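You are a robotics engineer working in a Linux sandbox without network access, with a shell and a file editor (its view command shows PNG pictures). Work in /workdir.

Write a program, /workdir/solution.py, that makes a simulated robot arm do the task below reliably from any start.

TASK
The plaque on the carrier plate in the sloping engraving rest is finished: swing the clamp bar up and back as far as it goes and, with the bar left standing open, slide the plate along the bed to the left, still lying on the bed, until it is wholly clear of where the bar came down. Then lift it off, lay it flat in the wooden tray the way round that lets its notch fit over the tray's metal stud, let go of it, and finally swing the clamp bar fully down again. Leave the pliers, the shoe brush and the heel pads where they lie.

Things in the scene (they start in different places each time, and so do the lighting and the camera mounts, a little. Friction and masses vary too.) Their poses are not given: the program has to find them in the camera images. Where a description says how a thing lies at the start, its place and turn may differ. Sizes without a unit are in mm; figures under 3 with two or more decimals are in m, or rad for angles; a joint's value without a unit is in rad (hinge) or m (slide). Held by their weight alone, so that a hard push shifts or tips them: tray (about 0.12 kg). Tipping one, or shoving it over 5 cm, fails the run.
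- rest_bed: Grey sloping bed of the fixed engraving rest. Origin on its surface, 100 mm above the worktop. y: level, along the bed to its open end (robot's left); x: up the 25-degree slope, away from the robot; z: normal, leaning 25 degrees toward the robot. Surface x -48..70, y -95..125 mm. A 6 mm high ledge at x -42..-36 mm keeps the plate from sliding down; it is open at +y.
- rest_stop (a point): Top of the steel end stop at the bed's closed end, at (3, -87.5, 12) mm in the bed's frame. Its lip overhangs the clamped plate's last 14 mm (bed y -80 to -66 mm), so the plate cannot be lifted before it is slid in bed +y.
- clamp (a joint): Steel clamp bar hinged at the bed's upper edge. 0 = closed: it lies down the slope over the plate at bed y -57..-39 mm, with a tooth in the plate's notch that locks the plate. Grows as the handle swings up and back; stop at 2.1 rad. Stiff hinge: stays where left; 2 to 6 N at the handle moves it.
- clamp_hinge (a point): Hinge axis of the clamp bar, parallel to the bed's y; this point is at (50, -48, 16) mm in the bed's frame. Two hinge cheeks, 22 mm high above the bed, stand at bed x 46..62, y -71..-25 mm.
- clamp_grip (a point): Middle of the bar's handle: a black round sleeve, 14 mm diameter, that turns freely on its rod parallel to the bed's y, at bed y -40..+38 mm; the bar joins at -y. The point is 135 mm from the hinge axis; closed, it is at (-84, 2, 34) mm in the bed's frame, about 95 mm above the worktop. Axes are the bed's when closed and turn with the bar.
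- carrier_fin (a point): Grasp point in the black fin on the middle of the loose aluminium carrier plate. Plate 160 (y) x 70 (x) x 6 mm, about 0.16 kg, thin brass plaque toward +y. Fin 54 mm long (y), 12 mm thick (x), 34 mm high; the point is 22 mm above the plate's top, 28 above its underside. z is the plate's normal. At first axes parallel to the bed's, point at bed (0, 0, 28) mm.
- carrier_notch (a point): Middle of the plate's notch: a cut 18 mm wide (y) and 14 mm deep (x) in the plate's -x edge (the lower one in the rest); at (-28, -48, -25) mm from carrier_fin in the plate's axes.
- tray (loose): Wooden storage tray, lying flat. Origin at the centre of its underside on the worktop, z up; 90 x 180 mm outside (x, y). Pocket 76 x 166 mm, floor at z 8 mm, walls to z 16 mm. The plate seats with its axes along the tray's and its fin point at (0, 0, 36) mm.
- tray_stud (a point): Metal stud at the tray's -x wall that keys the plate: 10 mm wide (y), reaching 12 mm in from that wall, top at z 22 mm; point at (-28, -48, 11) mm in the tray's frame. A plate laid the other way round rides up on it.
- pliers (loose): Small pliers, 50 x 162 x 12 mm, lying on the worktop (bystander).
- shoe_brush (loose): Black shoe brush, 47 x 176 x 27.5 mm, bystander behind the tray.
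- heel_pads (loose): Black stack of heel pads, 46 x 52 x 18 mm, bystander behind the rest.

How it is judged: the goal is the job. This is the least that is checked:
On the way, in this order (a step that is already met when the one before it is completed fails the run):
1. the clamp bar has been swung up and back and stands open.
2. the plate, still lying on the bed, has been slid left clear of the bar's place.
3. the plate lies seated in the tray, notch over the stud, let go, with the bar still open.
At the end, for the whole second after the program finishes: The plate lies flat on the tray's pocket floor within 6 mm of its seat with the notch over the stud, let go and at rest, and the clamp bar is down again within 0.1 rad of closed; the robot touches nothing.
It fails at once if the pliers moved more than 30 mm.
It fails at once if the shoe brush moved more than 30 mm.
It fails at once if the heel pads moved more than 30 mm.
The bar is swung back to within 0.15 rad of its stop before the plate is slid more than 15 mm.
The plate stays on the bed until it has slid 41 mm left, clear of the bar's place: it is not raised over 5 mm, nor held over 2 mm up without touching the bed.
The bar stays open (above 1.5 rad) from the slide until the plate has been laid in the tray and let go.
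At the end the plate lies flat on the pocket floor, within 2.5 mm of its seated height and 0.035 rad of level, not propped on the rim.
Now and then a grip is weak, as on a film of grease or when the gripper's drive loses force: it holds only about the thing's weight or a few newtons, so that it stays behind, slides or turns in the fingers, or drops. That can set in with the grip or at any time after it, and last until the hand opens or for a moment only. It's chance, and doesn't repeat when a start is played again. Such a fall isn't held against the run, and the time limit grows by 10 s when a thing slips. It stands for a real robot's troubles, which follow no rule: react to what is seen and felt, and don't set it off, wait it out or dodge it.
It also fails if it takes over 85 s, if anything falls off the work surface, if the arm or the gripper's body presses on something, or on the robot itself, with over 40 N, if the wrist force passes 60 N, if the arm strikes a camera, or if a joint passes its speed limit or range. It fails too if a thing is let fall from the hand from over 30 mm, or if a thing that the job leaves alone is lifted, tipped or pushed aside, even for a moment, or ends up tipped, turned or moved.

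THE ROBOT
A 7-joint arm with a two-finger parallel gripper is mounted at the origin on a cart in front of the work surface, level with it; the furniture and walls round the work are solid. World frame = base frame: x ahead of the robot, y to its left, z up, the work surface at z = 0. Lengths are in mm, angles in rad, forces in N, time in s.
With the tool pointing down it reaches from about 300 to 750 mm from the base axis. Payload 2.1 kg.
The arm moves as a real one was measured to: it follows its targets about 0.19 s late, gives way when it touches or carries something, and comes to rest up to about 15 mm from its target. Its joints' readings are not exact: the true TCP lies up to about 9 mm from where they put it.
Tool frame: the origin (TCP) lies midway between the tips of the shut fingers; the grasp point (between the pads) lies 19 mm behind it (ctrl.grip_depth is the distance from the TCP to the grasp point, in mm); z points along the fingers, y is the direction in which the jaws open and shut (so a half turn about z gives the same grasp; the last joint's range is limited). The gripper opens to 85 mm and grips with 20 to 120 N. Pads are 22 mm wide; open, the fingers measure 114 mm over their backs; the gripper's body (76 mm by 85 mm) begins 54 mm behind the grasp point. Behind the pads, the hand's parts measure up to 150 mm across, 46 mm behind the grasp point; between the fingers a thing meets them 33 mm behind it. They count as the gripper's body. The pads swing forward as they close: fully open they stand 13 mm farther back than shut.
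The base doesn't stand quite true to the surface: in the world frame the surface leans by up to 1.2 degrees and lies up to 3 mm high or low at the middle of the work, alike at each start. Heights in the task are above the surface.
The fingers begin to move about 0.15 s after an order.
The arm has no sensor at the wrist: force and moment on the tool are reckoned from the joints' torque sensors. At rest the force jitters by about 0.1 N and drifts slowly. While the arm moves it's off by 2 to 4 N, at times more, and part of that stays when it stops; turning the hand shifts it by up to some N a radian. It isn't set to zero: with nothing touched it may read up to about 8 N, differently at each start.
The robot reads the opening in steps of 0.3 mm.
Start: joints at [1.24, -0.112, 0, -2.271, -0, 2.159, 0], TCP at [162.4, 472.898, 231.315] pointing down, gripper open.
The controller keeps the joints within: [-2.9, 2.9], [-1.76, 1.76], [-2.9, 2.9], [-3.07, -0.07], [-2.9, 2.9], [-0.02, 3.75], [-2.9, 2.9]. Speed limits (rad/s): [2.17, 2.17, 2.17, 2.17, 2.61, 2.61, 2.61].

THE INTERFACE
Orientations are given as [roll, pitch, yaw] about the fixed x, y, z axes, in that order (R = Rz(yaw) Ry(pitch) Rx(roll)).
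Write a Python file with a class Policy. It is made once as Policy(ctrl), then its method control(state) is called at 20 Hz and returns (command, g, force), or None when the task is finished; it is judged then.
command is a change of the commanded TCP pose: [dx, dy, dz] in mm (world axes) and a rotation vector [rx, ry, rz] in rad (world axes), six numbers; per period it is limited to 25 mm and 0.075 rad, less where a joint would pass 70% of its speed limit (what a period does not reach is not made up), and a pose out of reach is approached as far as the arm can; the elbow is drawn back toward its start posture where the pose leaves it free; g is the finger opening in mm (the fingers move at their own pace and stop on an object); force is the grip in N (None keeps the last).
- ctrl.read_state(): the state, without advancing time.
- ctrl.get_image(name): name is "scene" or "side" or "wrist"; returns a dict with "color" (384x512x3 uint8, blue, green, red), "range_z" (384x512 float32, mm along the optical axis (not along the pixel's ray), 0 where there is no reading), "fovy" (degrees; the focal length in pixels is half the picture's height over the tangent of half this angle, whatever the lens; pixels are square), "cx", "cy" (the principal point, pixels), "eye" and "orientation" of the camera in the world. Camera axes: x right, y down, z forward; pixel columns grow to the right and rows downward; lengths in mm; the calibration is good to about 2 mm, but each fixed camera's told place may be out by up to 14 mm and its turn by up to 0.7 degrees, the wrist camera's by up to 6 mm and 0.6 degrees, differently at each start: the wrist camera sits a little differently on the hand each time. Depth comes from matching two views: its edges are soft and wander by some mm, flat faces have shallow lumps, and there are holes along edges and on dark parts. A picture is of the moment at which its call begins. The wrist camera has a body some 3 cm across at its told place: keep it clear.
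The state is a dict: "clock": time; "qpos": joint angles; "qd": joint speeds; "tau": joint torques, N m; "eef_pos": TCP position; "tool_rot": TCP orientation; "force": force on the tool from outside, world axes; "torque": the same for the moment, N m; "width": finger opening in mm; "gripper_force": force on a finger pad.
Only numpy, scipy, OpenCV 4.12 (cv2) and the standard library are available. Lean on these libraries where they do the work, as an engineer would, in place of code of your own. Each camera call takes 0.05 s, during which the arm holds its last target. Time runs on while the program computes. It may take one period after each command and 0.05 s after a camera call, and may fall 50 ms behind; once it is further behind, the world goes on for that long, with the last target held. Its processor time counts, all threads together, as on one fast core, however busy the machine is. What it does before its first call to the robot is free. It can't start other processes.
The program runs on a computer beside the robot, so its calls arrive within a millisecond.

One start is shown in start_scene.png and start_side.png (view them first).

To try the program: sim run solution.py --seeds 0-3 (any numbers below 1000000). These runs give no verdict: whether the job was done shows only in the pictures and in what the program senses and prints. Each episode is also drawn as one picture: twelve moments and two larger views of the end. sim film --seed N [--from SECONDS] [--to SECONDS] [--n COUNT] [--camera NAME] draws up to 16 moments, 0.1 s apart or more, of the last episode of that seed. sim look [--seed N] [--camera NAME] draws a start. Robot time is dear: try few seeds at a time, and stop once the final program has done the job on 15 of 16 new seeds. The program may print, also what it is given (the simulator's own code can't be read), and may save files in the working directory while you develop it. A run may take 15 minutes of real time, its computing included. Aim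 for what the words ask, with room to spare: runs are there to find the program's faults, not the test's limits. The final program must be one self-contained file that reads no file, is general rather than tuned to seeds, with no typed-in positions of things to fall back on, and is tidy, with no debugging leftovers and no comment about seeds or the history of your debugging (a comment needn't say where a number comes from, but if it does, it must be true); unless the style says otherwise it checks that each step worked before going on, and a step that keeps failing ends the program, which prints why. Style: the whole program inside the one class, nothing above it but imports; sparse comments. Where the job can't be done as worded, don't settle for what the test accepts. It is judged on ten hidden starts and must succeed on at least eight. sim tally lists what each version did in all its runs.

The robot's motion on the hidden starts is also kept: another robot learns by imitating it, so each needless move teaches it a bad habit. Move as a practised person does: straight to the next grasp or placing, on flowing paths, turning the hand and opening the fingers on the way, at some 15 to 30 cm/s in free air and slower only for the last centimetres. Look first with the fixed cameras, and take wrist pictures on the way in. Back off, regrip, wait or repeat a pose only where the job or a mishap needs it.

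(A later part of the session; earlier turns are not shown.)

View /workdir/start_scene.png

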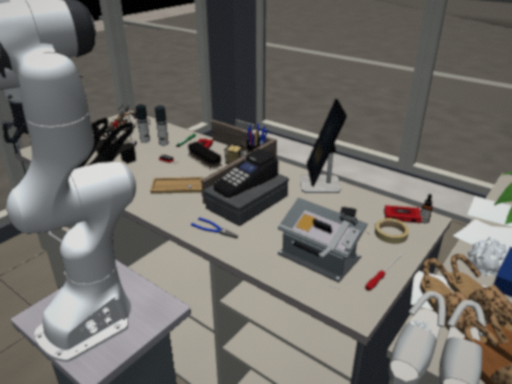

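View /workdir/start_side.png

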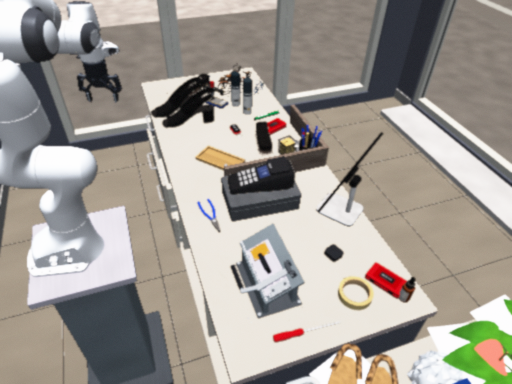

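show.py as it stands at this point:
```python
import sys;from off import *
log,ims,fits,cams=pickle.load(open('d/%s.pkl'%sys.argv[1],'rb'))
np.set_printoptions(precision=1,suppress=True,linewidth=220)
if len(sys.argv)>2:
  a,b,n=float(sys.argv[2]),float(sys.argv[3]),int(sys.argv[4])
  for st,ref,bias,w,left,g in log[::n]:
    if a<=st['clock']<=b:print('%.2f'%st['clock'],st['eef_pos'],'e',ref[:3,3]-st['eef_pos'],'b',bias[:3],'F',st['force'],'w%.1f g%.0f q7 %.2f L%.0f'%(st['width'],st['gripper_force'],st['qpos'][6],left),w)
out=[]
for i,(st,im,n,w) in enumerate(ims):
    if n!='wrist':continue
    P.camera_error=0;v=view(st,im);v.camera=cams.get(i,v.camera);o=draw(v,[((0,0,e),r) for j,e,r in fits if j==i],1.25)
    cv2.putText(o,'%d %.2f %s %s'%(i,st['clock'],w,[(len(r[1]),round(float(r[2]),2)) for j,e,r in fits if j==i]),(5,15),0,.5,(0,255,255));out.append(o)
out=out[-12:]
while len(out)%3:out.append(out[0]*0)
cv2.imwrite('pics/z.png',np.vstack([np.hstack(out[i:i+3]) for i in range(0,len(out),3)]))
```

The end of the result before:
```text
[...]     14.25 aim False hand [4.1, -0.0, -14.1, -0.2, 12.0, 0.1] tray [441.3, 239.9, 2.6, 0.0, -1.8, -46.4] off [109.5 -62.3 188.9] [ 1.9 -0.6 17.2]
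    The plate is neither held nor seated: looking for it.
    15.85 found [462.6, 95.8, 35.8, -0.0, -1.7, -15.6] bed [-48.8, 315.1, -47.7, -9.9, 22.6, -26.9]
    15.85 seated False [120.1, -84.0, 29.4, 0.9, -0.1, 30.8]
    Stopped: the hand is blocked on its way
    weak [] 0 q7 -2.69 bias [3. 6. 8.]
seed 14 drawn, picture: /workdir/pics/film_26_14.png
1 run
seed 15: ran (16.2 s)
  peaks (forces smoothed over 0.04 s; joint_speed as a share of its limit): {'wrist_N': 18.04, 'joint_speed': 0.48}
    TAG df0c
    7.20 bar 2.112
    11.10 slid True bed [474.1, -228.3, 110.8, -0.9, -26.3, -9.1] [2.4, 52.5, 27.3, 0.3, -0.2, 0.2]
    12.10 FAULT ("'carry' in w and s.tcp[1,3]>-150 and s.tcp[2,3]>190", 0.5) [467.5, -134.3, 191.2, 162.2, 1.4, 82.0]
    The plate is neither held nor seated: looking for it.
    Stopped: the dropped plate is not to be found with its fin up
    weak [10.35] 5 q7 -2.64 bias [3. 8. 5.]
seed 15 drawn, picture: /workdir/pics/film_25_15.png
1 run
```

```bash
cd /workdir; python3 show.py 2fe9 13.6 19 2 | cut -c1-160; cp pics/z.png pics/z0.png;  python3 show.py df0c 10 16 2 | cut -c1-160
```

View /workdir/pics/film_26_14.png

View /workdir/pics/z.png

View /workdir/pics/film_24_12.png

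```text
13.60 [485.2 -37.4 221.4] e [-10.8  51.1 -14. ] b [ 1.6 -1.9  7.1] F [ 1.9 -2.  -0.3] w10.7 g62 q7 -1.34 L358 move_plate/carry/until
13.70 [482.6 -11.2 216.9] e [-11.6  47.1  -9.5] b [ 1.6 -1.8  7. ] F [ 4.5  0.7 -3.1] w10.7 g62 q7 -1.24 L335 move_plate/carry/until
13.80 [478.6  12.4 212.2] e [-11.   46.5  -4.7] b [ 1.5 -1.8  7. ] F [-0.6  2.  -3.4] w10.7 g62 q7 -1.13 L312 move_plate/carry/until
13.90 [474.6  34.2 210.3] e [-10.7  48.6  -2.8] b [ 1.5 -1.8  7. ] F [ 0.9  0.2 -2. ] w16.2 g0 q7 -1.02 L288 move_plate/carry/until
14.00 [471.8  56.  212.2] e [-11.7  52.1  -4.8] b [ 1.5 -1.8  6.9] F [ 2.6  0.2 -0.6] w17.0 g0 q7 -0.92 L262 move_plate/carry/until
14.10 [469.   79.  215.2] e [-12.8  54.7  -8.5] b [ 1.4 -1.8  6.9] F [ 2.   1.2 -0.5] w17.0 g0 q7 -0.81 L236 move_plate/carry/until
14.20 [465.7 103.8 217.4] e [-13.2  55.2 -14.8] b [ 1.4 -1.7  6.8] F [ 0.9  0.4 -0.7] w17.0 g0 q7 -0.70 L210 move_plate/carry/until
14.35 [460.1 142.5 216.7] e [-19.2  49.1 -30.8] b [ 1.3 -1.7  6.7] F [ 2.8  1.3 -0.7] w17.0 g0 q7 -0.55 L176 move_plate/seat/line_up/until
14.45 [456.1 163.2 212.5] e [0. 0. 0.] b [ 1.3 -1.7  6.7] F [ 0.6 -0.1  1.1] w3.7 g0 q7 -0.47 L165 move_plate/search_plate/search_plate/let_go/until
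14.55 [448.6 181.3 202.4] e [  7.5 -18.1  10. ] b [ 1.3 -1.7  6.7] F [ 0.9  1.2 -2. ] w0.0 g0 q7 -0.36 L165 move_plate/search_plate/search_plate/let_go/until
14.65 [443.5 190.5 194.2] e [ 12.6 -27.3  18.3] b [ 1.8 -1.2  5.5] F [ 0.7  2.9 -1.6] w6.0 g0 q7 -0.33 L165 move_plate/search_plate/search_plate/let_go/until
14.75 [448.1 183.7 198.9] e [0.  0.  1.6] b [ 2.8 -2.9  6.4] F [ 1.2  3.  -2.7] w20.7 g0 q7 -0.39 L56 move_plate/search_plate/search_plate/arrive/until
14.85 [458.5 167.  211. ] e [-10.3  16.8  -4.8] b [ 2.8 -2.9  6.4] F [ 2.5 -0.8  1.1] w35.9 g0 q7 -0.45 L50 move_plate/search_plate/search_plate/arrive/until
14.95 [462.8 159.7 218.4] e [-14.1  26.2  -1.4] b [ 2.6 -2.7  6.2] F [ 0.9 -2.   1.7] w41.9 g0 q7 -0.46 L39 move_plate/search_plate/search_plate/arrive/until
15.05 [458.7 167.6 219.1] e [-9.2 22.1  4.6] b [ 2.1 -1.9  5.6] F [ 1.4 -0.9 -1.3] w41.9 g0 q7 -0.43 L32 move_plate/search_plate/search_plate/arrive/until
15.15 [455.1 179.5 222. ] e [-4.8 13.9  5. ] b [ 1.5 -1.3  5.1] F [3.3 0.9 1.5] w41.9 g0 q7 -0.42 L27 move_plate/search_plate/search_plate/arrive/until
15.25 [452.9 188.3 224. ] e [-1.7  8.5  5.1] b [ 1.  -0.9  4.9] F [2.1 1.  0.1] w41.9 g0 q7 -0.46 L22 move_plate/search_plate/search_plate/arrive/until
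15.35 [452.1 194.1 225.6] e [-0.1  6.4  4.9] b [ 0.7 -0.9  5. ] F [ 2.   1.  -1.6] w41.9 g0 q7 -0.54 L18 move_plate/search_plate/search_plate/arrive/until
15.45 [452.3 197.5 227.2] e [0.5 6.7 4.2] b [ 0.4 -0.9  5.2] F [0.7 1.2 0.2] w41.9 g0 q7 -0.64 L14 move_plate/search_plate/search_plate/arrive/until
15.55 [453.  199.6 229. ] e [0.9 9.  3. ] b [ 0.3 -0.9  5.5] F [2.  0.4 0.5] w41.9 g0 q7 -0.76 L10 move_plate/search_plate/search_plate/arrive/until
15.65 [453.8 201.8 231.3] e [ 1.5 12.7  0.9] b [ 0.1 -0.7  5.5] F [ 0.6 -1.5 -1.3] w41.9 g0 q7 -0.88 L4 move_plate/search_plate/search_plate/arrive/until
15.75 [454.5 205.5 233.6] e [ 1.4 11.9 -1.3] b [ 0.  -0.3  5.4] F [ 0.7 -2.1 -0. ] w41.9 g0 q7 -0.99 L1 move_plate/search_plate/search_plate/arrive/until
15.85 [455.2 210.2 234.8] e [ 1.   5.7 -4.8] b [0.2 1.3 4.5] F [-0.7  1.9 -0.7] w41.9 g0 q7 -1.08 L252 move_plate/arrive/until
16.00 [454.6 215.1 235.1] e [  1.8  -6.2 -11.9] b [0.3 1.6 4.2] F [-0.2  1.4 -1.1] w41.9 g0 q7 -1.14 L242 move_plate/arrive/until
16.10 [454.8 216.4 232.8] e [  2.  -19.1 -21. ] b [0.4 1.7 4.1] F [2.1 2.  0.3] w41.9 g0 q7 -1.15 L226 move_plate/arrive/until
16.20 [454.4 212.  225.8] e [  3.  -31.  -29.9] b [0.4 1.6 4. ] F [0.9 2.1 1.2] w41.9 g0 q7 -1.16 L203 move_plate/arrive/until
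16.30 [453.5 201.3 213.5] e [  4.5 -38.9 -35.7] b [0.4 1.6 4. ] F [ 3.3  1.7 -0.1] w41.9 g0 q7 -1.16 L177 move_plate/arrive/until
16.40 [452.6 186.7 196.2] e [  6.1 -42.8 -36.6] b [0.4 1.6 4. ] F [ 2.5  0.9 -0.7] w41.9 g0 q7 -1.15 L151 move_plate/arrive/until
16.50 [452.2 168.4 176.1] e [  7.2 -42.8 -35.1] b [0.5 1.5 4. ] F [-0.5 -0.6  0.2] w41.9 g0 q7 -1.13 L125 move_plate/arrive/until
16.60 [452.2 148.6 156.6] e [  7.9 -38.1 -36.6] b [0.5 1.5 4. ] F [0.5 2.4 0.2] w41.9 g0 q7 -1.11 L99 move_plate/arrive/until
16.70 [452.7 129.7 138.5] e [  8.1 -28.9 -41.7] b [0.6 1.5 4. ] F [1.1 1.1 0.9] w41.9 g0 q7 -1.09 L74 move_plate/arrive/until
16.80 [453.6 113.9 120.8] e [  7.8 -17.  -44.5] b [0.6 1.4 4.1] F [-0.4  0.6  0.2] w41.9 g0 q7 -1.09 L53 move_plate/arrive/until
16.90 [454.9 102.2 102.2] e [  7.   -6.2 -42.3] b [0.7 1.4 4. ] F [ 4.1 -1.5  1.5] w41.9 g0 q7 -1.09 L37 move_plate/arrive/until
17.00 [456.2  96.   83.5] e [  6.   -0.1 -35.6] b [0.8 1.4 3.9] F [ 1.3  1.  -0.6] w41.9 g0 q7 -1.10 L25 move_plate/arrive/until
17.10 [457.2  94.7  66.5] e [  5.2   1.2 -26.2] b [1.  1.5 3.6] F [0.5 1.4 0.9] w41.9 g0 q7 -1.10 L17 move_plate/arrive/until
17.20 [456.9  94.2  52.3] e [  5.7   1.6 -17.9] b [1.3 1.6 3.3] F [1.1 0.7 0.2] w41.9 g0 q7 -1.11 L11 move_plate/arrive/until
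17.30 [456.9  93.8  42.2] e [  5.9   1.9 -13.8] b [1.8 1.8 3.1] F [-0.2  2.2 -1.4] w41.9 g0 q7 -1.11 L5 move_plate/arrive/until
17.40 [458.9  94.   36. ] e [  4.    1.7 -11.4] b [2.3 2.  2.9] F [1.3 1.2 1.3] w41.9 g0 q7 -1.11 L1 move_plate/arrive/until
10.05 [ 467.8 -228.3  121.6] e [-0.4  1.2  2.9] b [ 2.2 -6.6  1.7] F [ 4.3  5.2 11.8] w13.9 g10 q7 -2.63 L0 move_plate/grip/pause/until
10.15 [ 470.4 -228.4  123.5] e [-3.   1.3  1. ] b [ 2.2 -6.6  1.7] F [-2.   2.3  0.1] w10.7 g62 q7 -2.63 L0 move_plate/grip/pause/until
10.25 [ 470.1 -228.6  123.1] e [ 1.5  0.5 -2.8] b [ 2.2 -6.6  1.7] F [-2.3  3.9  5. ] w10.7 g63 q7 -2.63 L56 move_plate/slide/slide/until
10.35 [ 470.  -228.9  122.8] e [ 3.7  9.2 -3.9] b [ 2.2 -6.6  1.7] F [-2.3  3.   3.2] w11.8 g19 q7 -2.63 L47 move_plate/slide/slide/until
10.45 [ 470.6 -228.6  121.6] e [ 4.9 19.8 -2.8] b [ 2.2 -6.6  1.7] F [-1.7  0.3  1.8] w11.8 g10 q7 -2.64 L36 move_plate/slide/slide/until
10.55 [ 471.2 -224.8  119.7] e [ 6.1 26.8 -1.1] b [ 2.3 -6.4  1.8] F [-1.4 -0.5  1.7] w11.8 g10 q7 -2.63 L25 move_plate/slide/slide/until
10.65 [ 472.6 -217.8  119.5] e [ 6.5 30.7 -1. ] b [ 2.4 -6.1  1.8] F [-4.  -3.7  5.5] w11.0 g59 q7 -2.61 L14 move_plate/slide/slide/until
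10.75 [ 474.8 -207.3  119.5] e [ 5.8 28.8 -1.1] b [ 2.5 -5.8  1.8] F [-4.2 -2.2  5.7] w11.0 g59 q7 -2.56 L5 move_plate/slide/slide/until
10.85 [ 477.  -195.4  119.4] e [ 4.1 20.5 -1.1] b [ 2.6 -5.1  1.8] F [-4.3 -1.8  5.5] w11.0 g59 q7 -2.50 L1 move_plate/slide/slide/until
10.95 [ 479.1 -184.8  119.3] e [ 2.2 11.1 -1. ] b [ 2.8 -3.9  1.8] F [-4.4 -1.2  6.7] w11.0 g59 q7 -2.45 L0 move_plate/slide/slide/until
11.05 [ 480.4 -177.7  119.2] e [ 0.9  4.  -0.9] b [ 2.9 -3.   1.7] F [-4.9 -1.9  5.2] w11.0 g59 q7 -2.41 L0 move_plate/slide/slide/until
11.20 [ 481.3 -173.   119.2] e [-2.  -2.2  6.3] b [ 2.9 -3.   1.7] F [-3.3 -2.3  5.4] w11.0 g59 q7 -2.39 L675 move_plate/carry/until
11.30 [ 481.5 -173.1  119.4] e [-3.9 -1.8 13.4] b [ 2.9 -3.   1.7] F [-2.8 -1.5  2.8] w11.0 g59 q7 -2.38 L668 move_plate/carry/until
11.40 [ 481.2 -174.   120.5] e [-5.2 -0.2 19.4] b [ 2.9 -3.1  1.9] F [ 0.2 -3.  -1.4] w11.0 g58 q7 -2.30 L660 move_plate/carry/until
11.50 [ 479.7 -175.5  123. ] e [-5.4  2.4 24.3] b [ 2.7 -3.   2.5] F [ 1.  -1.4 -1.7] w11.0 g58 q7 -2.20 L653 move_plate/carry/until
11.60 [ 477.1 -176.4  128. ] e [-5.2  5.7 29.2] b [ 2.6 -3.   3.1] F [-1.2 -0.7 -0.7] w11.0 g58 q7 -2.13 L642 move_plate/carry/until
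11.70 [ 475.  -175.5  135.6] e [-6.8 12.1 36.9] b [ 2.6 -2.9  3.5] F [-0.8 -1.2 -2.3] w11.0 g58 q7 -2.07 L625 move_plate/carry/until
11.80 [ 473.4 -172.1  145.8] e [-8.9 22.4 40.8] b [ 2.6 -2.9  3.6] F [ 1.  -2.3 -2. ] w11.0 g58 q7 -2.00 L605 move_plate/carry/until
11.90 [ 470.5 -164.1  158.5] e [-8.5 33.1 37. ] b [ 2.6 -2.9  3.8] F [ 0.2 -0.8 -1.6] w11.0 g58 q7 -1.92 L584 move_plate/carry/until
12.00 [ 468.7 -152.   175. ] e [-8.2 43.9 24. ] b [ 2.5 -2.8  3.9] F [-1.3 -2.6 -0.6] w11.0 g58 q7 -1.84 L560 move_plate/carry/until
12.10 [ 467.5 -134.3  191.2] e [-7.8 51.9  8. ] b [ 2.5 -2.8  4. ] F [-2.4 -3.   1.3] w11.0 g58 q7 -1.78 L535 move_plate/carry/until
12.20 [ 466.1 -111.2  202.3] e [-7.1 54.8 -3.1] b [ 2.5 -2.8  4. ] F [-0.5 -1.5  2.6] w11.0 g58 q7 -1.73 L509 move_plate/carry/until
12.30 [464.9 -85.7 207.6] e [-6.8 55.3 -8.4] b [ 2.4 -2.8  3.9] F [-1.2 -0.5  0.6] w16.2 g0 q7 -1.69 L483 move_plate/carry/until
12.40 [464.4 -59.2 211.1] e [ -7.   54.7 -11.9] b [ 2.4 -2.7  3.8] F [-0.5  0.8  2.3] w17.0 g0 q7 -1.66 L457 move_plate/carry/until
12.50 [463.9 -32.4 211.7] e [ -7.2  54.  -12.5] b [ 2.3 -2.7  3.8] F [-1.8 -2.2  2.6] w17.0 g0 q7 -1.64 L431 move_plate/carry/until
12.60 [463.4  -6.  209. ] e [-7.5 53.5 -9.8] b [ 2.3 -2.7  3.7] F [-0.2 -0.7  2.2] w17.0 g0 q7 -1.64 L405 move_plate/carry/until
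12.70 [462.3  19.1 204.2] e [-7.2 54.4 -5. ] b [ 2.3 -2.7  3.6] F [-0.7 -1.8  0.7] w17.0 g0 q7 -1.64 L379 move_plate/carry/until
12.80 [460.3  43.5 200.5] e [-5.9 56.  -1.3] b [ 2.2 -2.7  3.6] F [-1.3 -0.6 -1.4] w11.0 g0 q7 -1.65 L353 move_plate/carry/until
12.90 [458.9  68.4 199.7] e [  0.6 -12.5   0.1] b [ 2.2 -2.7  3.6] F [-1.2 -0.2  1.4] w0.0 g0 q7 -1.65 L353 move_plate/search_plate/search_plate/let_go/until
13.00 [458.1  88.7 200.7] e [  1.5 -32.9  -0.9] b [ 2.2 -2.7  3.6] F [-1.3  4.5  0.8] w0.0 g0 q7 -1.65 L353 move_plate/search_plate/search_plate/let_go/until
13.10 [459.   83.6 201. ] e [  0.5 -27.8  -1.2] b [ 2.4 -7.9  3.4] F [-1.1  0.6  1.2] w13.4 g0 q7 -1.63 L353 move_plate/search_plate/search_plate/let_go/until
13.20 [461.7  64.9 201.2] e [-1.3 10.6  3.3] b [ 2.4 -7.9  3.4] F [-0.6 -0.1  0.8] w28.3 g0 q7 -1.63 L68 move_plate/search_plate/search_plate/arrive/until
13.30 [463.2  46.1 200.9] e [-2.9 29.4 13.3] b [ 2.4 -7.9  3.4] F [ 0.1 -5.3 -0.8] w41.7 g0 q7 -1.65 L58 move_plate/search_plate/search_plate/arrive/until
13.40 [464.2  50.1 203.3] e [-3.9 27.9 26.8] b [ 2.2 -7.3  3.4] F [-2.7 -1.3  0. ] w41.9 g0 q7 -1.65 L42 move_plate/search_plate/search_plate/arrive/until
13.50 [465.   62.2 211. ] e [-4.9 24.5 32.9] b [ 2.1 -7.   3.4] F [-1.   0.9 -2.2] w41.9 g0 q7 -1.64 L26 move_plate/search_plate/search_plate/arrive/until
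13.60 [466.2  71.5 225.8] e [-6.4 26.6 23.5] b [ 2.  -6.8  3.5] F [-1.7 -1.7  0.4] w41.9 g0 q7 -1.61 L13 move_plate/search_plate/search_plate/arrive/until
13.70 [467.3  79.4 243.5] e [-7.7 27.   6.5] b [ 1.8 -6.6  3.6] F [-2.  -2.6  0.9] w41.9 g0 q7 -1.54 L4 move_plate/search_plate/search_plate/arrive/until
13.80 [467.4  89.1 254.8] e [-7.9 20.7 -4.8] b [ 1.2 -5.9  3.2] F [ 1.5 -1.2  1.9] w41.9 g0 q7 -1.47 L1 move_plate/search_plate/search_plate/arrive/until
13.90 [465.4  98.1 256.9] e [-5.9 12.7 -6.9] b [ 0.  -4.3  2. ] F [-1.4 -0.4  0.6] w41.9 g0 q7 -1.41 L0 move_plate/search_plate/search_plate/arrive/until
14.00 [462.8 104.8 254.3] e [-3.3  5.7 -4.3] b [-0.7 -2.1  1.2] F [-0.6  0.1  1.2] w41.9 g0 q7 -1.38 L0 move_plate/search_plate/search_plate/arrive/until
14.25 [456.  110.  244.9] e [2.9 0.5 5.1] b [ 0.3 -1.2  3.4] F [-1.6 -1.   0.1] w41.9 g0 q7 -1.37 L1 move_plate/search_plate/search_plate/arrive/until
14.50 [459.4 109.6 247.5] e [0.1 1.2 2.5] b [ 0.6 -0.8  4.3] F [ 0.  -0.2  0.6] w41.9 g0 q7 -1.37 L0 move_plate/search_plate/search_plate/arrive/until
14.75 [460.6 112.6 251. ] e [-1.1 -1.8 -1. ] b [ 0.3 -1.   4.6] F [-1.7 -0.3  0.9] w41.9 g0 q7 -1.37 L0
```

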